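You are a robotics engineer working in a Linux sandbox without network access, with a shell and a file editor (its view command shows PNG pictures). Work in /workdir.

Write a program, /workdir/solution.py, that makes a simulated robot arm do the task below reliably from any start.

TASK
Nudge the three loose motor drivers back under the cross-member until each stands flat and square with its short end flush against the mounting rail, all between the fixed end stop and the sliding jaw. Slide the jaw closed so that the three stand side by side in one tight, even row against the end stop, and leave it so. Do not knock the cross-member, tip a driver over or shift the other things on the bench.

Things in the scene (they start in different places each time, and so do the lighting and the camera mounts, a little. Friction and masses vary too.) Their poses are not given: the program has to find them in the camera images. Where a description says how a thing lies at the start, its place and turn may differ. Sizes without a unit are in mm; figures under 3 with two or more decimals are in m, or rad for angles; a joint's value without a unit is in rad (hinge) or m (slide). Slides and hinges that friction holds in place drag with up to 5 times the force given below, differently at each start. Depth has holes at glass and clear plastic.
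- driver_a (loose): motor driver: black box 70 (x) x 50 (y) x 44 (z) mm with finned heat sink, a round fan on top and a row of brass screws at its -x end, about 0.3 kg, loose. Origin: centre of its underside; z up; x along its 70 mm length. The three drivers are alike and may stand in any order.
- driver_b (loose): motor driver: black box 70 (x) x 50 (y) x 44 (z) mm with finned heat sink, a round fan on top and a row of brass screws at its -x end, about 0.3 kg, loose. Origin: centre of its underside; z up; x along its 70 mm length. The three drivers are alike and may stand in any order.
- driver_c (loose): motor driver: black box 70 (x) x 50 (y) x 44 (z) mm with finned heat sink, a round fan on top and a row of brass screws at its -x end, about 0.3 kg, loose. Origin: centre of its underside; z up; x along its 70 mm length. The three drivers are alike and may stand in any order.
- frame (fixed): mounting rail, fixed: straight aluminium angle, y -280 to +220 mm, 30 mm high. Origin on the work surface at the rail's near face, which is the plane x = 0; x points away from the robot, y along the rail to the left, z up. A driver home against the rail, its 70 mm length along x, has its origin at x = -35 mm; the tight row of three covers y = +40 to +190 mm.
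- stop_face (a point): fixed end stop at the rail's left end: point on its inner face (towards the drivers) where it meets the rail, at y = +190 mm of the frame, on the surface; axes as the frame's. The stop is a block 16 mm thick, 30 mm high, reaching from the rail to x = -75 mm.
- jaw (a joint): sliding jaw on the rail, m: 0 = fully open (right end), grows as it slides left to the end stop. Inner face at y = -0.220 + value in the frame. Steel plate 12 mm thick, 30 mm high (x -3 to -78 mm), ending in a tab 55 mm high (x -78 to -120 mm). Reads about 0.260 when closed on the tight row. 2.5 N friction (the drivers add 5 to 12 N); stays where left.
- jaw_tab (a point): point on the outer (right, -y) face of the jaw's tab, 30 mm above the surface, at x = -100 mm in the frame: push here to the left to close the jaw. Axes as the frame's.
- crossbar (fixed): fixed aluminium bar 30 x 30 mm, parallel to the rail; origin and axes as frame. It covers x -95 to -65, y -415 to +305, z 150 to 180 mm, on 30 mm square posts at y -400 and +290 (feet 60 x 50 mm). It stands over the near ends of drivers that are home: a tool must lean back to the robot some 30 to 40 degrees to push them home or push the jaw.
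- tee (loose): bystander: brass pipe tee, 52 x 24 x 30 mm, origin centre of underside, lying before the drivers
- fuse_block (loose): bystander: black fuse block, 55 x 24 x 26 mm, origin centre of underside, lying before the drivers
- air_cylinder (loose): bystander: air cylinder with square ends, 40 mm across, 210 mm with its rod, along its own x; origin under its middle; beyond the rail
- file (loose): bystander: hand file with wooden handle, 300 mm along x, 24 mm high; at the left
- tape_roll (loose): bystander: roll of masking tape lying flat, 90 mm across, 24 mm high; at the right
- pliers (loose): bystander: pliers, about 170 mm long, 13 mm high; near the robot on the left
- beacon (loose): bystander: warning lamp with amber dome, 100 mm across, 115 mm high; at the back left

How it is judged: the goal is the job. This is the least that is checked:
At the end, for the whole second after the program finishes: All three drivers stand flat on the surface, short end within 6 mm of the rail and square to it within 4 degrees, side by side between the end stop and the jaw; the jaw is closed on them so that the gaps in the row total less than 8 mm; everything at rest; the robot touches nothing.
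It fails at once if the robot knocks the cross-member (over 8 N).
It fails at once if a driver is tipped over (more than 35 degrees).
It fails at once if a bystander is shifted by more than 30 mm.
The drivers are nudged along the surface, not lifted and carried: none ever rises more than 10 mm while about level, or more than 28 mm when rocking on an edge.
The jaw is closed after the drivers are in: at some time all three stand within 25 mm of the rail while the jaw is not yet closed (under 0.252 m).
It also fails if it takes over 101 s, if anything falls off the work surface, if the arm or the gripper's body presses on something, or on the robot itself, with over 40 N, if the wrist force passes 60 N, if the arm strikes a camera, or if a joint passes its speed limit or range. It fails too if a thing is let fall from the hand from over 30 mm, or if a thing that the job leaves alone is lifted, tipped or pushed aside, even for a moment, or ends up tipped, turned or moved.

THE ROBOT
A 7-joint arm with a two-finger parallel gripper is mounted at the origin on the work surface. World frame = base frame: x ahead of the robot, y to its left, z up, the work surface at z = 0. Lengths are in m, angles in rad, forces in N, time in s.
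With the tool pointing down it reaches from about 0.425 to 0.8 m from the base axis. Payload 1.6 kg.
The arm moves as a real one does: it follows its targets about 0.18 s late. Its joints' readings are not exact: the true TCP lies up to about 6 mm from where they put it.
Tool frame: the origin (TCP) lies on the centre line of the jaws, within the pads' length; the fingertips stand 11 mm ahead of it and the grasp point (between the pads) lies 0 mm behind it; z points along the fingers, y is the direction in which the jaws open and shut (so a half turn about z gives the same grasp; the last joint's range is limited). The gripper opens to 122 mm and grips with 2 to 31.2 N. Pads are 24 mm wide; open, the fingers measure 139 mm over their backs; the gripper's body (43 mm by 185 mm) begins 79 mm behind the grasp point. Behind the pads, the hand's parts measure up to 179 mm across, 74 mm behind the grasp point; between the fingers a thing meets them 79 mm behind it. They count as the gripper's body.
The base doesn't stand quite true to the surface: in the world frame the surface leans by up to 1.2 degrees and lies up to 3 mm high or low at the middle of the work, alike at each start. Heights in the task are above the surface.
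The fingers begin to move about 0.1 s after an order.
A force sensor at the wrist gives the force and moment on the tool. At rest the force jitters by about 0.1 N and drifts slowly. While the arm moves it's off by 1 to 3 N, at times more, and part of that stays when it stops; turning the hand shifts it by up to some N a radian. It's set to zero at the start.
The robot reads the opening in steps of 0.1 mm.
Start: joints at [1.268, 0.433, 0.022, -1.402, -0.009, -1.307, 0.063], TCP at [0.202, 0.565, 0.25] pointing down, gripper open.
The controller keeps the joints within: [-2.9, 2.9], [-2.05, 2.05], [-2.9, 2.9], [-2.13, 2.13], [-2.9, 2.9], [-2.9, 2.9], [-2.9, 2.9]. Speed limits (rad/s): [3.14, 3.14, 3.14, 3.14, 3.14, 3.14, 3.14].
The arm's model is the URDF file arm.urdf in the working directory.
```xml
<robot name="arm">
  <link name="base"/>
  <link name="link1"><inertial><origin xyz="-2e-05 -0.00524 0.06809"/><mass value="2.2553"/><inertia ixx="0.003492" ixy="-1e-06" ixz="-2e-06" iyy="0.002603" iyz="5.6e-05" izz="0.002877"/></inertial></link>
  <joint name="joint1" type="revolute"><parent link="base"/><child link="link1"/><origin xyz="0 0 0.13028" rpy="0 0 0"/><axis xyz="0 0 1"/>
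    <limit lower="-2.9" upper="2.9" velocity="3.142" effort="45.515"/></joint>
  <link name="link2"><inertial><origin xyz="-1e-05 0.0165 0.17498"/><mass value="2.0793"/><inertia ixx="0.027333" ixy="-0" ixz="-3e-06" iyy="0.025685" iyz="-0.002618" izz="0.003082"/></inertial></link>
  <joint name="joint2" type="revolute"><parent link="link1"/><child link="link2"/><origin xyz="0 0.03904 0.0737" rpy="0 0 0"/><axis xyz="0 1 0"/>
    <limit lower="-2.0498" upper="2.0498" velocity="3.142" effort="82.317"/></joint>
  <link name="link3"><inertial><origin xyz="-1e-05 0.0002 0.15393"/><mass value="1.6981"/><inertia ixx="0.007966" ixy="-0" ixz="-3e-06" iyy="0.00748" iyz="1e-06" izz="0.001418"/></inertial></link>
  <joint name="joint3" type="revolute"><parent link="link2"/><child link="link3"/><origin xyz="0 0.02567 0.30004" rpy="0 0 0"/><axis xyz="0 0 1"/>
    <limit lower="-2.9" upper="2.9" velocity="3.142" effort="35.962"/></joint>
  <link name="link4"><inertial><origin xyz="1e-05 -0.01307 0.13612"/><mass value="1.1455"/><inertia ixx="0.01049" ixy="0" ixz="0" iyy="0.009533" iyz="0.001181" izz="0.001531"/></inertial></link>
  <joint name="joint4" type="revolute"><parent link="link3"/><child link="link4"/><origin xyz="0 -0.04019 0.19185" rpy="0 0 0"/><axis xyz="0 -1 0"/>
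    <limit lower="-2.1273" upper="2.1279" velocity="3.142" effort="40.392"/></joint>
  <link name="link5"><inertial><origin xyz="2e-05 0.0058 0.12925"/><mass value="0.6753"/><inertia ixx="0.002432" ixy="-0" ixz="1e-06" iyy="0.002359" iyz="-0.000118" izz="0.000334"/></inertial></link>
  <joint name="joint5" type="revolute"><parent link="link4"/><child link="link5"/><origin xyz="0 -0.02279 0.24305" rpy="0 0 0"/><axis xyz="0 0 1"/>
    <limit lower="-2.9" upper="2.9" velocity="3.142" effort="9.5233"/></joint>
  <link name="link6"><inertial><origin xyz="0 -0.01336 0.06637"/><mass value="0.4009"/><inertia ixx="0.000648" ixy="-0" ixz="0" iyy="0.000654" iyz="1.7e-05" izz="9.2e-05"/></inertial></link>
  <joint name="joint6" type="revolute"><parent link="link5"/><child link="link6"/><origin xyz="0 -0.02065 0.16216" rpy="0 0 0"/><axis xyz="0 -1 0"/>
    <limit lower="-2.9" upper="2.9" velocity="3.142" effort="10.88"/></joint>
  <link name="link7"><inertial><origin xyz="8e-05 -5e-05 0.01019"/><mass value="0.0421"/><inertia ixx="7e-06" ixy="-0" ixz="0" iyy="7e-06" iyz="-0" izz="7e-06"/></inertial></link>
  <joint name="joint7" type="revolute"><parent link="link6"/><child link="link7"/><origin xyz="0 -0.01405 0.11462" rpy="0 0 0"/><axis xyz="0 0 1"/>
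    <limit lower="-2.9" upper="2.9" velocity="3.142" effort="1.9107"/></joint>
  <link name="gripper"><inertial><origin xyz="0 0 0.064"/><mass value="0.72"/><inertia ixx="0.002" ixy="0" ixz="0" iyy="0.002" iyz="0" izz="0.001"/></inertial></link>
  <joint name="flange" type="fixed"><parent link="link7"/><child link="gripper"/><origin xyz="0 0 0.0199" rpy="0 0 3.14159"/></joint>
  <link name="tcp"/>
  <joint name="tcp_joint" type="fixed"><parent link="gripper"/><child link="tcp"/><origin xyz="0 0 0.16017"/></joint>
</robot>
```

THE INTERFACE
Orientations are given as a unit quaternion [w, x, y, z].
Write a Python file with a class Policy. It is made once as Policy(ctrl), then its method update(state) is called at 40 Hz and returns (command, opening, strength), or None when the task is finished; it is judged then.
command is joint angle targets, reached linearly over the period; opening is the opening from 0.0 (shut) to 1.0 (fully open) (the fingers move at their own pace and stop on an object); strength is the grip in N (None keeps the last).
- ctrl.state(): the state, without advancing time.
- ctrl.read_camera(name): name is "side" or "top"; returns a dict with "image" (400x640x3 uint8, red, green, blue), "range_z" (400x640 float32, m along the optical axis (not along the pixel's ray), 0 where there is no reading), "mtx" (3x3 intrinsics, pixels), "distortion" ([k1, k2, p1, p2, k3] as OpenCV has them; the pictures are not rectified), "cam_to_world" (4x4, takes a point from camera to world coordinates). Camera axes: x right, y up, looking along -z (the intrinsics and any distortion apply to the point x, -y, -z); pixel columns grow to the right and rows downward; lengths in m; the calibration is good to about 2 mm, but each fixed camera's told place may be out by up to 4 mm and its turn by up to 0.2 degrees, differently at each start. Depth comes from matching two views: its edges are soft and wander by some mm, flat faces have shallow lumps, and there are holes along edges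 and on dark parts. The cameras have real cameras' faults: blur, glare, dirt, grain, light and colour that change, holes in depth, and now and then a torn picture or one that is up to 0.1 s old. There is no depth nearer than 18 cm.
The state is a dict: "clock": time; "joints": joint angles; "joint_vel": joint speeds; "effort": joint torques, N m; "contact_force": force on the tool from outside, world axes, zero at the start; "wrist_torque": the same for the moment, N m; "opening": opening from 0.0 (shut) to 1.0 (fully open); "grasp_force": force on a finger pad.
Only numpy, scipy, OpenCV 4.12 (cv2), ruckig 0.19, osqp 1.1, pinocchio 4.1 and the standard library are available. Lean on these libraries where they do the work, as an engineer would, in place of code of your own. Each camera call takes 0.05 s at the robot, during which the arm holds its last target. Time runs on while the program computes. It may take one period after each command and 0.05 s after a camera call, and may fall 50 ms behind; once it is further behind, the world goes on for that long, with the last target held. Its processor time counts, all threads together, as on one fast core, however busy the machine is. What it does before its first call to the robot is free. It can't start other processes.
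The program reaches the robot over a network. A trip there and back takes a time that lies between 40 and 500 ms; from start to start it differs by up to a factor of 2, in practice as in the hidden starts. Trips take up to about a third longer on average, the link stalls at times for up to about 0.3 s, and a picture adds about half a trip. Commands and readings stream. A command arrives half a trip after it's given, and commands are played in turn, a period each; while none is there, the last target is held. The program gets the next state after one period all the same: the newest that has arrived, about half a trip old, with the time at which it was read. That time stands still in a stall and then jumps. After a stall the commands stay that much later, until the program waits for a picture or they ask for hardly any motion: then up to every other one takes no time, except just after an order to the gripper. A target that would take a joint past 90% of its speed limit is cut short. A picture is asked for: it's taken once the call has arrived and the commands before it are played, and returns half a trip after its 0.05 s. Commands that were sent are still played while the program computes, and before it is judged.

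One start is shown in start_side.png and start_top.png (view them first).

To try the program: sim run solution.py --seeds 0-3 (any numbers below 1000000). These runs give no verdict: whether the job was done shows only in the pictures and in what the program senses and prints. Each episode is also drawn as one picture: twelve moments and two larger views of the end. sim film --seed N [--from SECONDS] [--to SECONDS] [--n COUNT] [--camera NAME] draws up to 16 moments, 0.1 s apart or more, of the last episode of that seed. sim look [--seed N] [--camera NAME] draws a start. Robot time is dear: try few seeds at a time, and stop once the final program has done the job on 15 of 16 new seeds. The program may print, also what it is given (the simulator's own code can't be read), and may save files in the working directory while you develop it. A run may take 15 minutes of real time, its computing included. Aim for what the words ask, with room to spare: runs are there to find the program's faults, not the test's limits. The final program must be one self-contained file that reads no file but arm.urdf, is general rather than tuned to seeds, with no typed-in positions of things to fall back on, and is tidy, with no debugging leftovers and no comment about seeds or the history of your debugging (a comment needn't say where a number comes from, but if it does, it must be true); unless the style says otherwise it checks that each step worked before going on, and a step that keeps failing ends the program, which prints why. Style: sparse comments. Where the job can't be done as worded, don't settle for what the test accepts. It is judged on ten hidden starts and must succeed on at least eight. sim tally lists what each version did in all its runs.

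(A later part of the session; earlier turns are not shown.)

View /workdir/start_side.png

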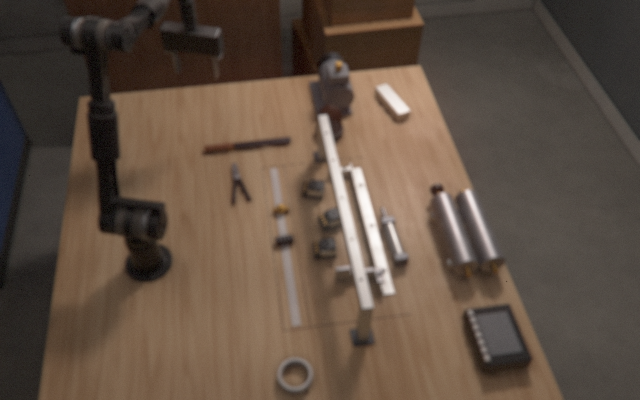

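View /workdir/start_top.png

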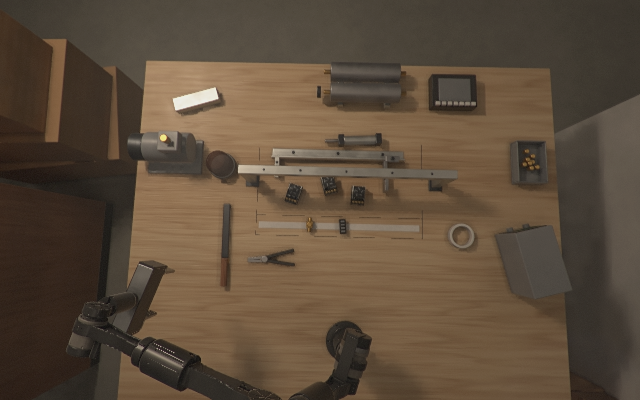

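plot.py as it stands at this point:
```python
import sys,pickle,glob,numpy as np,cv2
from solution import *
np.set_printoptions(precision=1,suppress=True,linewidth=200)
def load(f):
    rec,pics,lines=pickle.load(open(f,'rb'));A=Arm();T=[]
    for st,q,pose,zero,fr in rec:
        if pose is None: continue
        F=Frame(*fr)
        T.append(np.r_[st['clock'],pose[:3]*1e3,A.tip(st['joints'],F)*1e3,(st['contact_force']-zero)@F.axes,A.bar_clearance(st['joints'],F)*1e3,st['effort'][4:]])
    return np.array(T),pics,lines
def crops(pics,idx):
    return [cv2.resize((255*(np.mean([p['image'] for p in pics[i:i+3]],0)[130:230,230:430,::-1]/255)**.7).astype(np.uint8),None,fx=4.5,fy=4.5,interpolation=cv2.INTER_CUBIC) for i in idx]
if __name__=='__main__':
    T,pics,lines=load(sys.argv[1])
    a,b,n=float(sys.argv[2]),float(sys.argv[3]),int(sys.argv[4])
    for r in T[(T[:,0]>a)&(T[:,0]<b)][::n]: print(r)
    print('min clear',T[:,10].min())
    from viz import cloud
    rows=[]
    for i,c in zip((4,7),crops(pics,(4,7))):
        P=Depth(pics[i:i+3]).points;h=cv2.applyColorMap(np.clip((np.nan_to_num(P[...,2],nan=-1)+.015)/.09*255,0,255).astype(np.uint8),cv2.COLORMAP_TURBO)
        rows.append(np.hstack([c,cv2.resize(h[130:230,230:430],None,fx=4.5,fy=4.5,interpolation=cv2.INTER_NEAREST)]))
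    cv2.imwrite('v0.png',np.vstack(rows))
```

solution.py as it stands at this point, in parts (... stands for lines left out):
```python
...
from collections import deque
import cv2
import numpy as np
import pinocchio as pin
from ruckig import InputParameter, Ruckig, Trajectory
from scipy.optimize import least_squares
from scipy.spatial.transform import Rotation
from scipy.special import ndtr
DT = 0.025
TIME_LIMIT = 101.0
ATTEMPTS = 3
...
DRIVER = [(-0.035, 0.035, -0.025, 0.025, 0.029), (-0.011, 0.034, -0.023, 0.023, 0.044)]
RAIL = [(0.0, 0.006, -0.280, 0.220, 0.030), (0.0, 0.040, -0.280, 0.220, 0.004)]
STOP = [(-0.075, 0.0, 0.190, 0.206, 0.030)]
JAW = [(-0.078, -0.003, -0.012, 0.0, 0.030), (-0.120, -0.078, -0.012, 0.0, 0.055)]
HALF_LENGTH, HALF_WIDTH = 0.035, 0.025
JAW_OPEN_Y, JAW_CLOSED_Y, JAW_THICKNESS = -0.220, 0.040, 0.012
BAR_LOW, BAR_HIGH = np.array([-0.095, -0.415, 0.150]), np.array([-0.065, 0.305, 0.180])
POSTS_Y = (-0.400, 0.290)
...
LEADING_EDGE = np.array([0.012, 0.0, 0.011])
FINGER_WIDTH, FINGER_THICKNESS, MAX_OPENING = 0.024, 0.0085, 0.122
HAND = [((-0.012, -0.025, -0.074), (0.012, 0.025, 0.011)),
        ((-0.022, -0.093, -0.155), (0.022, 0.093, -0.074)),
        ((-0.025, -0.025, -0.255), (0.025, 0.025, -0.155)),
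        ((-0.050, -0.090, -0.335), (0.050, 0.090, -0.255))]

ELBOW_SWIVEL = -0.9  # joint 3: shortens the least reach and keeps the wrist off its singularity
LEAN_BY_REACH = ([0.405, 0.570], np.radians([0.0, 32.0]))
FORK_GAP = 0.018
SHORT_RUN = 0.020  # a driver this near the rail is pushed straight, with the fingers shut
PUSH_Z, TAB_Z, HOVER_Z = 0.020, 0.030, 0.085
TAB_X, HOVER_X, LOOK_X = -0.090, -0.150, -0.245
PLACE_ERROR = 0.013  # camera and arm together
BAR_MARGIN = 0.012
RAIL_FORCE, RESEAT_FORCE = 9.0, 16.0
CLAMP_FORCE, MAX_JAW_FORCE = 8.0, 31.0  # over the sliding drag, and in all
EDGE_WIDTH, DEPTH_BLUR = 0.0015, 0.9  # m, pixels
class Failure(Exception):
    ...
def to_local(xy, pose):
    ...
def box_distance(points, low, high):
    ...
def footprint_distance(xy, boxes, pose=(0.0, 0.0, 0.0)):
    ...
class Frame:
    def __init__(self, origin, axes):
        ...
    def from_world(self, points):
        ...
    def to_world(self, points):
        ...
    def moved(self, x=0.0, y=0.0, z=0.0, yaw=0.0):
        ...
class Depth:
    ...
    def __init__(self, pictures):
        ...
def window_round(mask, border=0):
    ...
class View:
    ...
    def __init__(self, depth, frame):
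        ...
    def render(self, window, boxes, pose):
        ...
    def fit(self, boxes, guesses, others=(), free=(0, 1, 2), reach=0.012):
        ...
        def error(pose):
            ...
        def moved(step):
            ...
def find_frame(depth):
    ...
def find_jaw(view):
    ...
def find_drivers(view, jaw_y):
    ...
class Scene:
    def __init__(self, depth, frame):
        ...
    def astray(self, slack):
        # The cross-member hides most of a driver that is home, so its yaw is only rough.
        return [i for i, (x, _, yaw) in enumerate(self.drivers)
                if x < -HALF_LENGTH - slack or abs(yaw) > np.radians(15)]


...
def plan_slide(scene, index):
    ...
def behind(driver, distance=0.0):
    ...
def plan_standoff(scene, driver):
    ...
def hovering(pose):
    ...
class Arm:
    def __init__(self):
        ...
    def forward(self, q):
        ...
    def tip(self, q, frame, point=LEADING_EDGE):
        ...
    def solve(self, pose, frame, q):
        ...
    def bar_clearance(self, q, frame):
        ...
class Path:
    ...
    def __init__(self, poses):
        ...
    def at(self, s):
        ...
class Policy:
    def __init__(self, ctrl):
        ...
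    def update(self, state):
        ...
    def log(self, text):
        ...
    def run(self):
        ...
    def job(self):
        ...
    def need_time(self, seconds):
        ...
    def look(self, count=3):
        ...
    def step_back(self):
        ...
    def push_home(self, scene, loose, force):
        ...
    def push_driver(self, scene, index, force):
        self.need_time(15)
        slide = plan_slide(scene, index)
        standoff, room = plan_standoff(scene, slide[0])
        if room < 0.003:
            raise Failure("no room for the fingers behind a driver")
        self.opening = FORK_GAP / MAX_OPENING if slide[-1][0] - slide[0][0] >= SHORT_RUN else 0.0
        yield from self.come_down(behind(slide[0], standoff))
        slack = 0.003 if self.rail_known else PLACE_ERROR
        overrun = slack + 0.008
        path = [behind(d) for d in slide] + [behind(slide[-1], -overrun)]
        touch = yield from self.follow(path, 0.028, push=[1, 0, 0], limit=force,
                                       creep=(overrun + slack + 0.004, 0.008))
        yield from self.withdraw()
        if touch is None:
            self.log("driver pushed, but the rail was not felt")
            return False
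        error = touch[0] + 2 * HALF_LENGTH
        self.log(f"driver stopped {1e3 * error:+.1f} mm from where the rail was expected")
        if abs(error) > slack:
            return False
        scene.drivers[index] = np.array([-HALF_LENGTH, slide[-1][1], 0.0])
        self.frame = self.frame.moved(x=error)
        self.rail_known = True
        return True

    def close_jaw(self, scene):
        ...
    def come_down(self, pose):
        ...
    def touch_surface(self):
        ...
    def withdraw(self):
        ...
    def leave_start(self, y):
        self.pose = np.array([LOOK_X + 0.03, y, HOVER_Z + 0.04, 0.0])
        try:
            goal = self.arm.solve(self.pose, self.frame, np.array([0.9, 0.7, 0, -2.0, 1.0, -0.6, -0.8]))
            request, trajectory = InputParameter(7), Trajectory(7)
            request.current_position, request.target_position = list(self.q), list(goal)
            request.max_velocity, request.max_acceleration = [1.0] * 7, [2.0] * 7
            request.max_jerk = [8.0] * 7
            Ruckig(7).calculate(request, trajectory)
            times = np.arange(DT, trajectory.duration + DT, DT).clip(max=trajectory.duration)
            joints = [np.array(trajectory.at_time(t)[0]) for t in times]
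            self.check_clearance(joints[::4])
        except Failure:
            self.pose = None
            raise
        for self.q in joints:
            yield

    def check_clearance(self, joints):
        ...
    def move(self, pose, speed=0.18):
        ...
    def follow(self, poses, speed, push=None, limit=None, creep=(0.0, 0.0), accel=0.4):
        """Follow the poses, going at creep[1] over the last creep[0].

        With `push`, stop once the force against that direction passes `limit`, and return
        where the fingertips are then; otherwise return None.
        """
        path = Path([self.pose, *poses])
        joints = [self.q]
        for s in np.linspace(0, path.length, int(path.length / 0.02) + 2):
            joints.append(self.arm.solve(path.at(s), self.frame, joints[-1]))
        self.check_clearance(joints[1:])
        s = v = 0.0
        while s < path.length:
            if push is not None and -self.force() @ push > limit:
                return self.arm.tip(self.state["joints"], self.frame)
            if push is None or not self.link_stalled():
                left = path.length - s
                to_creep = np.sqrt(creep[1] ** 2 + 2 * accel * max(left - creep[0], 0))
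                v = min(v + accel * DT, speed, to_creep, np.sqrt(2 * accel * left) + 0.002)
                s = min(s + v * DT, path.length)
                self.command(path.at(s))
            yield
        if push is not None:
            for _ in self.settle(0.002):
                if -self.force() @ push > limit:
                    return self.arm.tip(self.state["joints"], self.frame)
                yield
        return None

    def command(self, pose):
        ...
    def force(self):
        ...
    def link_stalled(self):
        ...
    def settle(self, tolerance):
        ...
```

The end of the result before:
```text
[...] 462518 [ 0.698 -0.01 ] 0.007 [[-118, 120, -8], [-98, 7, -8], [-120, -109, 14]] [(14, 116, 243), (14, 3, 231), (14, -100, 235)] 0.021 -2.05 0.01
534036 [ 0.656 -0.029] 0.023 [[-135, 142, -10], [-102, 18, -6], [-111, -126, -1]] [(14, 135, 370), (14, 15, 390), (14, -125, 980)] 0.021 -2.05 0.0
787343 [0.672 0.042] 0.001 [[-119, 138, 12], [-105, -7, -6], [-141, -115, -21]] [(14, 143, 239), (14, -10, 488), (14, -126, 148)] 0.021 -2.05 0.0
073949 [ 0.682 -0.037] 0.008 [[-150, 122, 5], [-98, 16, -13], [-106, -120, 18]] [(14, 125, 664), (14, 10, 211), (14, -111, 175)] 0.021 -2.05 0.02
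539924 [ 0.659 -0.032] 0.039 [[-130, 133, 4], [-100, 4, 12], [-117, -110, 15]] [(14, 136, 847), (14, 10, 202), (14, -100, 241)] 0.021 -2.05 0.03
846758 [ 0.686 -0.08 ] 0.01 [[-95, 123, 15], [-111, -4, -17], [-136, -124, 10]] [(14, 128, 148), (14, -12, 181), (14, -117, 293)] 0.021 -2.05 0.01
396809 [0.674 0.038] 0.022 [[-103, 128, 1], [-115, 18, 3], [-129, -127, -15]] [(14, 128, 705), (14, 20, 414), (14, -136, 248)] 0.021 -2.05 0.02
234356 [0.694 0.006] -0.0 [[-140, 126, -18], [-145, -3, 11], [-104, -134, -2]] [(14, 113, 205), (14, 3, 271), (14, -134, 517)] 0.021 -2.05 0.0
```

```bash
cd /workdir; for sgn in 1 -1; do cat solution.py devtail.py > stress$sgn.py; cat >> stress$sgn.py <<E
_P=Policy
class Policy(_P):
    n=0
    def leave_start(s,y):
        s.frame=s.frame.moved(y=$sgn*0.010); yield from super().leave_start(y)
    def push_home(s,scene,loose,force):
        s.n+=1
        if s.n==2 and $sgn>0: loose=[0,1,2]
        return (yield from super().push_home(scene,loose,force))
    def close_jaw(s,scene):
        r=yield from super().close_jaw(scene)
        return r and ($sgn>0 or s.n>1)
E
done; sim run stress1.py --seeds 15; sim run stress-1.py --seeds 22
```

```text
seed 15: ran (85.55 s, 0.95 s of it while the program computed)
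  peaks (forces smoothed over 0.04 s; joint_speed as a share of its limit): {'wrist_N': 29.31, 'joint_speed': 0.81}
  printed:
      0.0 s  seen: jaw 0.019 m; drivers -125, 143 mm, 14 deg; -119, 19 mm, 14 deg; -129, -126 mm, 19 deg
      9.4 s  surface felt at -5.0 mm
     19.1 s  driver stopped +5.8 mm from where the rail was expected
     28.7 s  driver stopped -2.0 mm from where the rail was expected
     39.2 s  driver stopped -0.2 mm from where the rail was expected
     40.5 s  seen: jaw 0.019 m; drivers -31, 148 mm, 2 deg; -34, 34 mm, -5 deg; -33, -112 mm, 7 deg
     55.1 s  jaw stopped -8.7 mm from where it should close, at 16 N
     58.8 s  seen: jaw 0.261 m; drivers -34, 167 mm, 2 deg; -34, 115 mm, 4 deg; -33, 68 mm, -3 deg
     68.0 s  driver stopped +2.4 mm from where the rail was expected
     74.7 s  driver stopped -0.3 mm from where the rail was expected
     81.3 s  driver stopped -0.3 mm from where the rail was expected
     82.7 s  seen: jaw 0.261 m; drivers -33, 166 mm, -2 deg; -34, 115 mm, 2 deg; -36, 65 mm, 2 deg
     82.7 s  done: the row is tight against the stop and the rail
    data/run_1799217341003429665.pkl
seed 15 drawn, picture: /workdir/pics/film_36_15.png
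1 run
seed 22: ran (79.79 s, 1.27 s of it while the program computed)
  peaks (forces smoothed over 0.04 s; joint_speed as a share of its limit): {'wrist_N': 36.93, 'joint_speed': 0.39}
  printed:
      0.0 s  seen: jaw 0.005 m; drivers -151, 129 mm, -18 deg; -125, -1 mm, 11 deg; -128, -132 mm, 18 deg
     10.1 s  surface felt at -2.1 mm
     20.3 s  driver stopped +2.0 mm from where the rail was expected
     30.3 s  driver stopped -0.0 mm from where the rail was expected
     40.5 s  driver stopped -0.7 mm from where the rail was expected
     41.8 s  seen: jaw 0.005 m; drivers -29, 120 mm, 1 deg; -33, 1 mm, 7 deg; -35, -116 mm, -5 deg
     58.6 s  jaw stopped +11.2 mm from where it should close, at 20 N
     62.1 s  seen: jaw 0.258 m; drivers -37, 161 mm, 6 deg; -29, 114 mm, -2 deg; -32, 58 mm, 13 deg
     73.2 s  jaw stopped +10.5 mm from where it should close, at 31 N
     76.9 s  seen: jaw 0.259 m; drivers -38, 161 mm, 6 deg; -29, 115 mm, -2 deg; -35, 62 mm, 6 deg
     76.9 s  done: the row is tight against the stop and the rail
    data/run_1799217495530918754.pkl
seed 22 drawn, picture: /workdir/pics/film_37_22.png
1 run
```

```bash
cd /workdir; python3 - <<'E'
from plot import *
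np.set_printoptions(precision=2)
f='data/run_1799217341003429665.pkl'
rec,pics,l=pickle.load(open(f,'rb'))
v=np.array([abs(r[0]['joint_vel']).max() for r in rec]);Q=np.array([r[1] for r in rec]);dq=abs(np.diff(Q,axis=0)).max(1)*40
print(v.max(),dq.max(),rec[dq.argmax()][0]['clock'],'min |q6|',abs(Q[:,5]).min())
i=v.argmax()
for r in rec[i-45:i+20:3]: print(round(r[0]['clock'],2),r[1],r[2]*1e3,r[0]['joint_vel'])
T,pics,l=load(f);print(T[:,10].min())
T2,p2,l=load('data/run_1799217495530918754.pkl');print(T2[:,10].min())
cv2.imwrite('v0.png',np.vstack([np.hstack(crops(pics,(4,10))),np.hstack(crops(p2,(4,10)))]))
E
```

View /workdir/v0.png

```text
2.533124665647338 2.9390328072417597 3.8417 min |q6| 0.2805921343499947
3.29 [ 1.36  0.55 -0.9  -1.95  0.31 -0.47  0.47] [-215.    142.85  125.      0.  ] [-0.01  0.08 -0.87 -0.46  0.24  0.77  0.32]
3.39 [ 1.36  0.55 -0.9  -1.96  0.32 -0.47  0.47] [-215.    142.85  125.      0.  ] [ 0.06  0.06 -0.73 -0.46  0.27  0.66  0.33]
3.39 [ 1.36  0.55 -0.9  -1.96  0.32 -0.47  0.47] [-215.    142.85  125.      0.  ] [ 0.06  0.06 -0.73 -0.46  0.27  0.66  0.33]
3.51 [ 1.35  0.55 -0.9  -1.96  0.33 -0.46  0.45] [-213.98  142.56  124.05    5.9 ] [ 0.06  0.08 -0.5  -0.4   0.24  0.48  0.3 ]
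3.58 [ 1.35  0.56 -0.9  -1.96  0.35 -0.45  0.41] [-211.43  141.84  121.67   20.64] [ 0.06  0.08 -0.36 -0.31  0.21  0.35  0.25]
3.67 [ 1.34  0.57 -0.9  -1.97  0.4  -0.42  0.34] [-207.35  140.7   117.87   44.22] [ 0.05  0.06 -0.17 -0.15  0.11  0.21  0.13]
3.75 [ 1.32  0.58 -0.9  -1.98  0.48 -0.39  0.23] [-201.73  139.13  112.64   76.65] [ 0.05  0.06 -0.1  -0.08  0.07  0.13  0.08]
3.82 [ 1.29  0.59 -0.9  -1.98  0.6  -0.36  0.06] [-194.59  137.13  105.98  117.92] [ 0.05  0.06 -0.08 -0.08  0.06  0.08  0.07]
3.92 [ 1.26  0.61 -0.9  -1.99  0.77 -0.33 -0.16] [-186.86  134.96   98.77  162.61] [ 0.03  0.03 -0.04 -0.04  0.05  0.06 -0.  ]
3.99 [ 1.23  0.62 -0.9  -1.99  0.92 -0.32 -0.36] [-180.66  133.22   93.    198.4 ] [ 0.01  0.04 -0.03 -0.03  0.11  0.09 -0.17]
4.05 [ 1.2   0.63 -0.9  -1.99  1.05 -0.32 -0.52] [-176.07  131.94   88.73  224.9 ] [-0.    0.05 -0.01 -0.05  0.22  0.15 -0.34]
4.12 [ 1.19  0.64 -0.9  -2.    1.13 -0.32 -0.62] [-173.13  131.11   85.98  241.89] [-0.02  0.08 -0.01 -0.07  0.44  0.24 -0.67]
4.17 [ 1.18  0.64 -0.9  -2.    1.15 -0.32 -0.65] [-172.08  130.82   85.    248.  ] [-0.09  0.1   0.04 -0.07  0.67  0.28 -0.98]
4.28 [ 1.18  0.64 -0.9  -2.    1.15 -0.32 -0.65] [-172.08  130.82   85.    248.  ] [-0.28  0.16 -0.01 -0.1   1.27  0.38 -1.76]
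4.35 [ 1.18  0.64 -0.9  -2.    1.15 -0.32 -0.65] [-172.08  130.82   85.    248.  ] [-0.34  0.19  0.01 -0.08  1.67  0.34 -2.24]
4.42 [ 1.18  0.64 -0.9  -2.    1.15 -0.32 -0.65] [-172.08  130.82   85.    248.  ] [-0.39  0.18 -0.   -0.07  1.86  0.26 -2.53]
4.52 [ 1.18  0.64 -0.9  -2.    1.15 -0.32 -0.65] [-172.08  130.82   85.    248.  ] [-0.36  0.15 -0.   -0.04  1.69  0.11 -2.23]
4.59 [ 1.18  0.64 -0.9  -2.    1.15 -0.32 -0.65] [-172.08  130.82   85.    248.  ] [-0.32  0.11  0.   -0.03  1.28  0.03 -1.63]
4.67 [ 1.18  0.64 -0.9  -2.    1.15 -0.32 -0.65] [-172.08  130.82   85.    248.  ] [-0.19  0.07 -0.05 -0.03  0.71  0.07 -0.93]
4.72 [ 1.18  0.64 -0.9  -2.    1.15 -0.32 -0.65] [-172.08  130.82   84.75  248.  ] [-0.07  0.03  0.02  0.    0.57 -0.01 -0.58]
4.81 [ 1.18  0.65 -0.9  -2.    1.17 -0.33 -0.67] [-172.08  130.82   82.5   248.  ] [-0.03  0.   -0.01 -0.01  0.19 -0.   -0.24]
4.9 [ 1.17  0.66 -0.9  -2.    1.21 -0.33 -0.71] [-172.08  130.82   78.    248.  ] [-0.03  0.    0.   -0.01  0.07 -0.01 -0.08]
17.80517194450568
34.92515748413269
```

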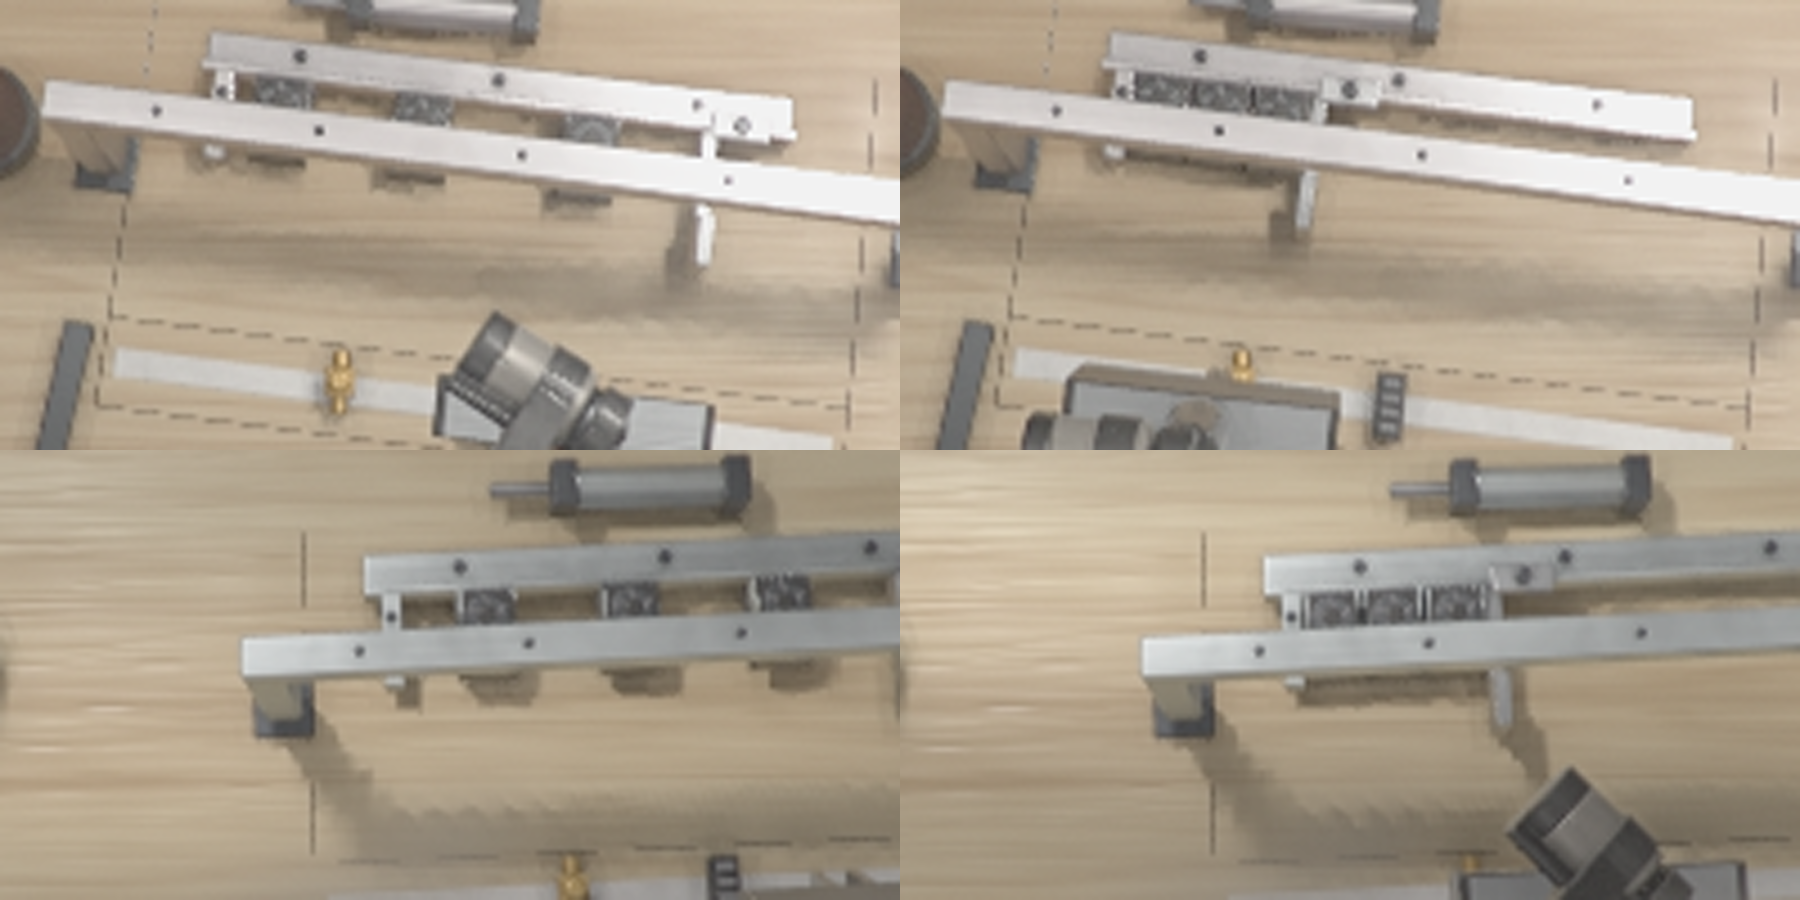

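```bash
cd /workdir; python3 - <<'E'
s=open('solution.py').read()
def rep(a,b):
    global s
    assert s.count(a)==1,a
    s=s.replace(a,b)
rep('''        joints = [self.q]
        for s in np.linspace(0, path.length, int(path.length / 0.02) + 2):
            joints.append(self.arm.solve(path.at(s), self.frame, joints[-1]))
        self.check_clearance(joints[1:])
''','''        marks, spacing = np.linspace(0, path.length, int(path.length / 0.015) + 2, retstep=True)
        joints = [self.q]
        for s in marks:
            joints.append(self.arm.solve(path.at(s), self.frame, joints[-1]))
        self.check_clearance(joints[1:])
        speed = min(speed, JOINT_SPEED * spacing / max(abs(np.diff(joints[1:], axis=0)).max(), 1e-9))
''')
rep("FORK_GAP = 0.018","JOINT_SPEED = 1.3\nFORK_GAP = 0.018")
rep("= [1.0] * 7, [2.0] * 7","= [JOINT_SPEED] * 7, [2.0] * 7")
rep("slack = 0.003 if","slack = 0.0045 if")
rep("np.radians(15)]","np.radians(25)]")
open('solution.py','w').write(s)
E
cat > rng.py <<'E'
from solution import *
import solution as S,sys
A=Arm();r=np.random.default_rng(0);R=[];bad=0
for n in range(1500):
    yaw=r.uniform(-.13,.13);fr=Frame(np.array([r.uniform(.63,.705),r.uniform(-.1,.1),0]),Rotation.from_euler('z',yaw).as_matrix())
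    d=np.array([r.uniform(-.153,-.093),r.choice([.13,.01,-.12])+r.uniform(-.02,.02),r.uniform(-.4,.4)])
    st=behind(d,.014);e=np.array([-.06,d[1],PUSH_Z,0])
    P=Path([[LOOK_X+.03,d[1],.125,0],hovering(st),st,e,hovering(e),[LOOK_X,d[1],HOVER_Z,0]])
    q=np.array([0.9, 0.7, 0, -2.0, 1.0, -0.6, -0.8]);Q=[]
    try:
        for s in np.arange(0,P.length,.01): q=A.solve(P.at(s),fr,q);Q.append(q)
    except Failure as x: bad+=1;print(fr.origin,yaw,d,x);continue
    Q=np.array(Q);R.append([Q[:,5].max(),abs(np.diff(Q,axis=0)).max()/.01,min(A.bar_clearance(q,fr) for q in Q),Q[:,4].max(),*fr.origin[:2],yaw,*d])
R=np.array(R);np.set_printoptions(precision=3,suppress=True,linewidth=200)
print(bad);print(R[np.argsort(-R[:,0])[:6]]);print(R[np.argsort(R[:,2])[:3]]);print(np.percentile(R[:,1],[50,90,99,100]))
E
OMP_NUM_THREADS=1 python3 rng.py
```

```text
0
[[-0.255 13.309  0.031  1.383  0.649  0.099  0.003 -0.1    0.114 -0.242]
 [-0.255 13.07   0.029  1.401  0.663  0.017 -0.119 -0.112  0.11  -0.249]
 [-0.255 14.249  0.029  1.441  0.659  0.086  0.068 -0.148  0.147 -0.374]
 [-0.257 15.749  0.031  1.487  0.671  0.037 -0.005 -0.13   0.124 -0.383]
 [-0.257  7.389  0.031  1.174  0.642  0.06  -0.106 -0.115  0.148 -0.108]
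 [-0.257 12.038  0.031  1.477  0.688 -0.039 -0.066 -0.098  0.146 -0.277]]
[[-0.503 12.309  0.024  1.701  0.63  -0.06   0.116 -0.094  0.122 -0.237]
 [-0.517 12.032  0.025  1.709  0.633 -0.085  0.115 -0.108  0.127 -0.281]
 [-0.442 14.164  0.025  1.624  0.633  0.095 -0.124 -0.12  -0.114 -0.323]]
[12.106 15.665 20.265 23.751]
```

```bash
cd /workdir; sed -n '/^class Policy/,$p' solution.py; awk 'length>105' solution.py
```

```bash
cd /workdir; sim run solution.py --seeds 100-107 | tee a.log
```

```text
class Policy:
    def __init__(self, ctrl):
        self.ctrl = ctrl
        self.arm = Arm()
        self.state = ctrl.state()
        self.q = np.array(self.state["joints"], float)
        self.opening = FORK_GAP / MAX_OPENING
        self.forces = deque(maxlen=3)
        self.stale = 0
        self.pose = None
        self.camera_frame = None
        self.frame = None  # the same frame, corrected by what the fingers touch
        self.zero = np.zeros(3)
        self.surface_known = self.rail_known = False
        self.script = self.run()

    def update(self, state):
        self.stale = self.stale + 1 if state["clock"] == self.state["clock"] else 0
        self.state = state
        self.forces.append(np.array(state["contact_force"]))
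        try:
            next(self.script)
        except StopIteration:
            return None
        return self.q, self.opening, 30.0

    def log(self, text):
        print(f"{self.state['clock']:5.1f} s  {text}")

    def run(self):
        try:
            yield from self.job()
        except Failure as failure:
            self.log(f"giving up: {failure}")
            try:
                if self.pose is not None and self.pose[2] < HOVER_Z:
                    yield from self.withdraw()
            except Failure as second:
                self.log(f"cannot withdraw: {second}")

    def job(self):
        scene = self.look(4)
        yield from self.leave_start(scene.drivers[0][1])
        scene = yield from self.push_home(scene, [0, 1, 2], RAIL_FORCE)
        for _ in range(ATTEMPTS):
            felt_tight = yield from self.close_jaw(scene)
            yield from self.step_back()
            scene = self.look()
            closed = felt_tight and scene.jaw_y > JAW_CLOSED_Y - 0.006
            scene = yield from self.push_home(scene, scene.astray(0.004), RESEAT_FORCE)
            if closed and scene.jaw_y > JAW_CLOSED_Y - 0.006:
                self.log("done: the row is tight against the stop and the rail")
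                return
        raise Failure("the jaw will not close on the row")

    def need_time(self, seconds):
        if self.state["clock"] + seconds > TIME_LIMIT:
            raise Failure("not enough time left for another try")

    def look(self, count=3):
        for attempt in range(ATTEMPTS):
            depth = Depth([self.ctrl.read_camera("top") for _ in range(count)])
            try:
                frame = self.camera_frame or find_frame(depth)
                scene = Scene(depth, frame)
            except Failure as failure:
                if attempt == ATTEMPTS - 1:
                    raise
                self.log(f"looking again: {failure}")
                continue
            if self.camera_frame is None:
                self.camera_frame = self.frame = frame
            drivers = "; ".join(f"{1e3 * x:.0f}, {1e3 * y:.0f} mm, {np.degrees(yaw):.0f} deg"
                                for x, y, yaw in scene.drivers)
            self.log(f"seen: jaw {scene.jaw_y - JAW_OPEN_Y:.3f} m; drivers {drivers}")
            return scene

    def step_back(self):
        yield from self.move([LOOK_X, self.pose[1], HOVER_Z, 0.0])
        yield from self.settle(0.01)

    def push_home(self, scene, loose, force):
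        """Push until each driver has been felt and seen at the rail; returns the new scene."""
        for _ in range(ATTEMPTS):
            if not loose:
                break
            missed = []
            # A driver with little room behind it waits until touching the rail has refined the frame.
            for i in sorted(loose, key=lambda i: -plan_standoff(scene, scene.drivers[i])[1]):
                if not (yield from self.push_driver(scene, i, force)):
                    missed.append(i)
            yield from self.step_back()
            try:
                scene = self.look()
            except Failure as failure:
                if missed:
                    raise
                self.log(f"{failure}; going by touch")
            loose = sorted({*missed, *scene.astray(0.008)})
        if loose:
            raise Failure("the drivers will not go home")
        return scene

    def push_driver(self, scene, index, force):
        self.need_time(15)
        slide = plan_slide(scene, index)
        standoff, room = plan_standoff(scene, slide[0])
        if room < 0.003:
            raise Failure("no room for the fingers behind a driver")
        self.opening = FORK_GAP / MAX_OPENING if slide[-1][0] - slide[0][0] >= SHORT_RUN else 0.0
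        yield from self.come_down(behind(slide[0], standoff))
        slack = 0.0045 if self.rail_known else PLACE_ERROR
        overrun = slack + 0.008
        path = [behind(d) for d in slide] + [behind(slide[-1], -overrun)]
        touch = yield from self.follow(path, 0.028, push=[1, 0, 0], limit=force,
                                       creep=(overrun + slack + 0.004, 0.008))
        yield from self.withdraw()
        if touch is None:
            self.log("driver pushed, but the rail was not felt")
            return False
        error = touch[0] + 2 * HALF_LENGTH
        self.log(f"driver stopped {1e3 * error:+.1f} mm from where the rail was expected")
        if abs(error) > slack:
            return False
        scene.drivers[index] = np.array([-HALF_LENGTH, slide[-1][1], 0.0])
        self.frame = self.frame.moved(x=error)
        self.rail_known = True
        return True

    def close_jaw(self, scene):
        """The arm gives by centimetres sideways, so this goes by the measured tip and the force."""
        self.need_time(13 + (JAW_CLOSED_Y - scene.jaw_y) / 0.035)
        offset = JAW_THICKNESS + FINGER_THICKNESS + 0.003
        contact = scene.jaw_y - offset
        closed = JAW_CLOSED_Y - offset - 0.004  # the hand rolls under load, and its tip trails
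        self.opening = 0.0
        yield from self.come_down([TAB_X, contact - PLACE_ERROR - 0.006, TAB_Z, 0.0])
        speed, limit = 0.0, MAX_JAW_FORCE
        low, high = self.pose + [-0.002, 0, -0.014, 0], self.pose + [0.008, 0, 0.002, 0]
        while self.pose[1] < closed + 0.1:
            reached = self.arm.tip(self.state["joints"], self.frame)[1]
            force = self.force()
            tight = -force[1] > limit or np.linalg.norm(force) > 1.3 * MAX_JAW_FORCE
            if tight or reached > closed + 2 * PLACE_ERROR:
                break
            if contact + 0.03 < reached < closed - 0.022:
                limit = min(-force[1] + CLAMP_FORCE, MAX_JAW_FORCE)
            if not self.link_stalled():
                wanted = 0.035 if reached < closed - 0.035 and -force[1] < 22 else 0.014
                speed += np.clip(wanted - speed, -0.2 * DT, 0.2 * DT)
                # Yield in x and z, so that friction on the tab does not build up a shear force.
                pose = np.clip(self.pose + 2e-4 * DT * np.r_[force, 0], low, high)
                pose[1] = self.pose[1] + speed * DT
                self.command(pose)
                self.check_clearance([self.q])
            yield
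        self.log(f"jaw stopped {1e3 * (reached - closed):+.1f} mm from where it should close, "
                 f"at {-force[1]:.0f} N")
        yield from self.move([TAB_X, reached - 0.014, TAB_Z, 0.0], 0.08)
        yield from self.settle(0.004)
        yield from self.withdraw()
        return tight and abs(reached - closed) < 1.5 * PLACE_ERROR

    def come_down(self, pose):
        pose = np.array(pose)
        yield from self.move(hovering(pose))
        yield from self.settle(0.004)
        self.zero = np.mean(self.forces, axis=0)
        above = pose + [0, 0, 0 if self.surface_known else 0.005, 0]
        blocked = yield from self.follow([above], 0.07, push=[0, 0, -1], limit=8.0, creep=(0.012, 0.025))
        if blocked is not None:
            raise Failure("the fingers met something on the way down")
        if not self.surface_known:
            yield from self.touch_surface()
            yield from self.move(pose, 0.03)
            yield from self.settle(0.002)
        self.zero = np.mean(self.forces, axis=0)

    def touch_surface(self):
        heel = LEADING_EDGE * [-1, 1, 1]
        yield from self.settle(0.002)
        self.zero = np.mean(self.forces, axis=0)
        drop = self.arm.tip(self.q, self.frame, heel)[2] + PLACE_ERROR + 0.002
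        touch = yield from self.follow([self.pose - [0, 0, drop, 0]], 0.008, push=[0, 0, -1], limit=3.5)
        height = self.arm.tip(self.state["joints"], self.frame, heel)[2]
        if touch is None or abs(height) > 0.010:
            raise Failure("the surface is not where the camera puts it")
        self.log(f"surface felt at {1e3 * height:+.1f} mm")
        self.frame = self.frame.moved(z=height)
        self.pose[2] -= height
        self.surface_known = True

    def withdraw(self):
        """Back off and rise; at the rail, far enough back to pass beneath the cross-member."""
        x, y, z, yaw = self.pose
        back = 0.015 if x > -0.085 else 0.0
        clear = np.array([x - back * np.cos(yaw), y - back * np.sin(yaw), z, yaw])
        yield from self.follow([clear, hovering(clear)], 0.12)

    def leave_start(self, y):
        self.pose = np.array([LOOK_X + 0.03, y, HOVER_Z + 0.04, 0.0])
        try:
            goal = self.arm.solve(self.pose, self.frame, np.array([0.9, 0.7, 0, -2.0, 1.0, -0.6, -0.8]))
            request, trajectory = InputParameter(7), Trajectory(7)
            request.current_position, request.target_position = list(self.q), list(goal)
            request.max_velocity, request.max_acceleration = [JOINT_SPEED] * 7, [2.0] * 7
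            request.max_jerk = [8.0] * 7
            Ruckig(7).calculate(request, trajectory)
            times = np.arange(DT, trajectory.duration + DT, DT).clip(max=trajectory.duration)
            joints = [np.array(trajectory.at_time(t)[0]) for t in times]
            self.check_clearance(joints[::4])
        except Failure:
            self.pose = None
            raise
        for self.q in joints:
            yield

    def check_clearance(self, joints):
        clearance = min(self.arm.bar_clearance(q, self.frame) for q in joints)
        if clearance < BAR_MARGIN:
            raise Failure(f"the hand would pass within {1e3 * clearance:.0f} mm of the cross-member")

    def move(self, pose, speed=0.18):
        yield from self.follow([pose], speed)

    def follow(self, poses, speed, push=None, limit=None, creep=(0.0, 0.0), accel=0.4):
        """Follow the poses, going at creep[1] over the last creep[0].

        With `push`, stop once the force against that direction passes `limit`, and return
        where the fingertips are then; otherwise return None.
        """
        path = Path([self.pose, *poses])
        marks, spacing = np.linspace(0, path.length, int(path.length / 0.015) + 2, retstep=True)
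        joints = [self.q]
        for s in marks:
            joints.append(self.arm.solve(path.at(s), self.frame, joints[-1]))
        self.check_clearance(joints[1:])
        speed = min(speed, JOINT_SPEED * spacing / max(abs(np.diff(joints[1:], axis=0)).max(), 1e-9))
        s = v = 0.0
        while s < path.length:
            if push is not None and -self.force() @ push > limit:
                return self.arm.tip(self.state["joints"], self.frame)
            if push is None or not self.link_stalled():
                left = path.length - s
                to_creep = np.sqrt(creep[1] ** 2 + 2 * accel * max(left - creep[0], 0))
                v = min(v + accel * DT, speed, to_creep, np.sqrt(2 * accel * left) + 0.002)
                s = min(s + v * DT, path.length)
                self.command(path.at(s))
            yield
        if push is not None:
            for _ in self.settle(0.002):
                if -self.force() @ push > limit:
                    return self.arm.tip(self.state["joints"], self.frame)
                yield
        return None

    def command(self, pose):
        self.q = self.arm.solve(pose, self.frame, self.q)
        self.pose = pose

    def force(self):
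        return (np.mean(self.forces, axis=0) - self.zero) @ self.frame.axes

    def link_stalled(self):
        return self.stale >= 3

    def settle(self, tolerance):
        goal = self.arm.tip(self.q, self.frame)
        for _ in range(int(1.5 / DT)):
            if np.linalg.norm(self.arm.tip(self.state["joints"], self.frame) - goal) < tolerance:
                return
            yield
```

```text
seed 100: ran (57.48 s, 0.86 s of it while the program computed)
  peaks (forces smoothed over 0.04 s; joint_speed as a share of its limit): {'wrist_N': 24.79, 'joint_speed': 0.39}
  printed:
      0.0 s  seen: jaw 0.028 m; drivers -112, 120 mm, -10 deg; -113, 9 mm, 3 deg; -93, -115 mm, -2 deg
      8.4 s  surface felt at -3.6 mm
     16.6 s  driver stopped +4.0 mm from where the rail was expected
     25.6 s  driver stopped -0.4 mm from where the rail was expected
     33.9 s  driver stopped -0.5 mm from where the rail was expected
     35.0 s  seen: jaw 0.027 m; drivers -36, 116 mm, -4 deg; -37, 11 mm, 1 deg; -39, -118 mm, -1 deg
     51.3 s  jaw stopped +8.4 mm from where it should close, at 22 N
     54.9 s  seen: jaw 0.261 m; drivers -35, 164 mm, 5 deg; -37, 117 mm, -3 deg; -38, 64 mm, 4 deg
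     54.9 s  done: the row is tight against the stop and the rail
seed 101: ran (58.32 s, 0.78 s of it while the program computed)
  peaks (forces smoothed over 0.04 s; joint_speed as a share of its limit): {'wrist_N': 26.54, 'joint_speed': 0.4}
  printed:
      0.0 s  seen: jaw 0.005 m; drivers -97, 120 mm, 8 deg; -125, -11 mm, 3 deg; -130, -122 mm, -5 deg
      8.8 s  surface felt at -2.9 mm
     16.8 s  driver stopped +2.0 mm from where the rail was expected
     26.3 s  driver stopped -0.2 mm from where the rail was expected
     36.1 s  driver stopped -0.4 mm from where the rail was expected
     37.3 s  seen: jaw 0.007 m; drivers -35, 124 mm, 0 deg; -37, -13 mm, 3 deg; -35, -126 mm, 2 deg
     52.4 s  jaw stopped +0.3 mm from where it should close, at 18 N
     55.8 s  seen: jaw 0.259 m; drivers -30, 165 mm, -2 deg; -35, 114 mm, 1 deg; -34, 66 mm, -3 deg
     55.8 s  done: the row is tight against the stop and the rail
seed 102: ran (56.76 s, 0.83 s of it while the program computed)
  peaks (forces smoothed over 0.04 s; joint_speed as a share of its limit): {'wrist_N': 23.14, 'joint_speed': 0.42}
  printed:
      0.0 s  seen: jaw 0.012 m; drivers -95, 121 mm, -2 deg; -106, 5 mm, 17 deg; -98, -129 mm, 7 deg
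      8.5 s  surface felt at -2.5 mm
     16.0 s  driver stopped +0.1 mm from where the rail was expected
     25.2 s  driver stopped -0.4 mm from where the rail was expected
     34.1 s  driver stopped -0.9 mm from where the rail was expected
     35.2 s  seen: jaw 0.013 m; drivers -35, 124 mm, -2 deg; -38, 16 mm, -0 deg; -35, -128 mm, 3 deg
     50.9 s  jaw stopped -2.6 mm from where it should close, at 19 N
     54.3 s  seen: jaw 0.257 m; drivers -31, 166 mm, -3 deg; -37, 114 mm, 3 deg; -36, 66 mm, -2 deg
     54.3 s  done: the row is tight against the stop and the rail
seed 103: ran (58.98 s, 1.02 s of it while the program computed)
  peaks (forces smoothed over 0.04 s; joint_speed as a share of its limit): {'wrist_N': 30.34, 'joint_speed': 0.38}
  printed:
      0.0 s  seen: jaw 0.014 m; drivers -111, 126 mm, 6 deg; -127, 19 mm, -18 deg; -138, -132 mm, 2 deg
      9.1 s  surface felt at +1.4 mm
     17.1 s  driver stopped +0.7 mm from where the rail was expected
     26.8 s  driver stopped -1.3 mm from where the rail was expected
     36.9 s  driver stopped -1.9 mm from where the rail was expected
     38.1 s  seen: jaw 0.014 m; drivers -31, 126 mm, 2 deg; -31, 4 mm, -4 deg; -34, -132 mm, -3 deg
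     53.0 s  jaw stopped -7.2 mm from where it should close, at 21 N
     56.4 s  seen: jaw 0.258 m; drivers -31, 165 mm, -4 deg; -32, 112 mm, 4 deg; -35, 59 mm, 10 deg
     56.4 s  done: the row is tight against the stop and the rail
seed 104: ran (58.94 s, 0.92 s of it while the program computed)
  peaks (forces smoothed over 0.04 s; joint_speed as a share of its limit): {'wrist_N': 21.04, 'joint_speed': 0.43}
  printed:
      0.0 s  seen: jaw 0.017 m; drivers -117, 135 mm, 3 deg; -108, 12 mm, 1 deg; -133, -126 mm, 1 deg
      8.0 s  surface felt at +6.8 mm
     16.7 s  driver stopped +4.8 mm from where the rail was expected
     25.8 s  driver stopped -1.1 mm from where the rail was expected
     35.8 s  driver stopped -1.4 mm from where the rail was expected
     37.1 s  seen: jaw 0.016 m; drivers -32, 134 mm, 6 deg; -31, 14 mm, 5 deg; -35, -125 mm, -2 deg
     52.2 s  jaw stopped -0.3 mm from where it should close, at 16 N
     56.0 s  seen: jaw 0.259 m; drivers -35, 163 mm, 4 deg; -31, 114 mm, 0 deg; -34, 67 mm, -10 deg
     56.0 s  done: the row is tight against the stop and the rail
seed 105: ran (57.6 s, 0.87 s of it while the program computed)
  peaks (forces smoothed over 0.04 s; joint_speed as a share of its limit): {'wrist_N': 33.68, 'joint_speed': 0.42}
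  printed:
      0.0 s  seen: jaw 0.026 m; drivers -118, 121 mm, 10 deg; -141, -3 mm, -1 deg; -125, -119 mm, 11 deg
      8.3 s  surface felt at +0.0 mm
     16.2 s  driver stopped -3.8 mm from where the rail was expected
     26.5 s  driver stopped -0.3 mm from where the rail was expected
     36.1 s  driver stopped -0.4 mm from where the rail was expected
     37.3 s  seen: jaw 0.026 m; drivers -36, 126 mm, 1 deg; -34, 3 mm, -11 deg; -32, -106 mm, -13 deg
     51.7 s  jaw stopped -6.2 mm from where it should close, at 23 N
     55.1 s  seen: jaw 0.258 m; drivers -36, 166 mm, -4 deg; -37, 115 mm, -2 deg; -33, 67 mm, -12 deg
     55.1 s  done: the row is tight against the stop and the rail
seed 106: ran (61.55 s, 0.88 s of it while the program computed)
  peaks (forces smoothed over 0.04 s; joint_speed as a share of its limit): {'wrist_N': 24.52, 'joint_speed': 0.35}
  printed:
      0.0 s  seen: jaw -0.000 m; drivers -134, 115 mm, -18 deg; -96, -4 mm, -20 deg; -110, -120 mm, 9 deg
      9.2 s  surface felt at -0.4 mm
     18.8 s  driver stopped +2.3 mm from where the rail was expected
     27.9 s  driver stopped -0.4 mm from where the rail was expected
     37.3 s  driver stopped -0.5 mm from where the rail was expected
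     38.5 s  seen: jaw 0.000 m; drivers -32, 107 mm, -1 deg; -30, -12 mm, -4 deg; -34, -115 mm, 1 deg
     54.9 s  jaw stopped +4.7 mm from where it should close, at 15 N
     58.5 s  seen: jaw 0.261 m; drivers -37, 160 mm, 7 deg; -33, 115 mm, 0 deg; -34, 65 mm, -1 deg
     58.5 s  done: the row is tight against the stop and the rail
seed 107: ran (63.37 s, 0.87 s of it while the program computed)
  peaks (forces smoothed over 0.04 s; joint_speed as a share of its limit): {'wrist_N': 29.93, 'joint_speed': 0.39}
  printed:
      0.0 s  seen: jaw 0.022 m; drivers -139, 140 mm, -9 deg; -150, -3 mm, 18 deg; -136, -121 mm, 16 deg
      8.5 s  surface felt at -0.9 mm
     17.7 s  driver stopped +2.7 mm from where the rail was expected
     28.4 s  driver stopped -3.7 mm from where the rail was expected
     39.6 s  driver stopped +1.9 mm from where the rail was expected
     40.9 s  seen: jaw 0.022 m; drivers -36, 137 mm, 1 deg; -30, 3 mm, 4 deg; -35, -111 mm, 5 deg
     57.0 s  jaw stopped +7.8 mm from where it should close, at 21 N
     60.8 s  seen: jaw 0.263 m; drivers -34, 166 mm, 1 deg; -35, 119 mm, -5 deg; -38, 66 mm, -0 deg
     60.8 s  done: the row is tight against the stop and the rail
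seed 100 drawn, picture: /workdir/pics/film_45_100.png
seed 101 drawn, picture: /workdir/pics/film_45_101.png
seed 102 drawn, picture: /workdir/pics/film_45_102.png
seed 103 drawn, picture: /workdir/pics/film_45_103.png
seed 104 drawn, picture: /workdir/pics/film_45_104.png
seed 105 drawn, picture: /workdir/pics/film_45_105.png
seed 106 drawn, picture: /workdir/pics/film_45_106.png
seed 107 drawn, picture: /workdir/pics/film_45_107.png
8 run
```

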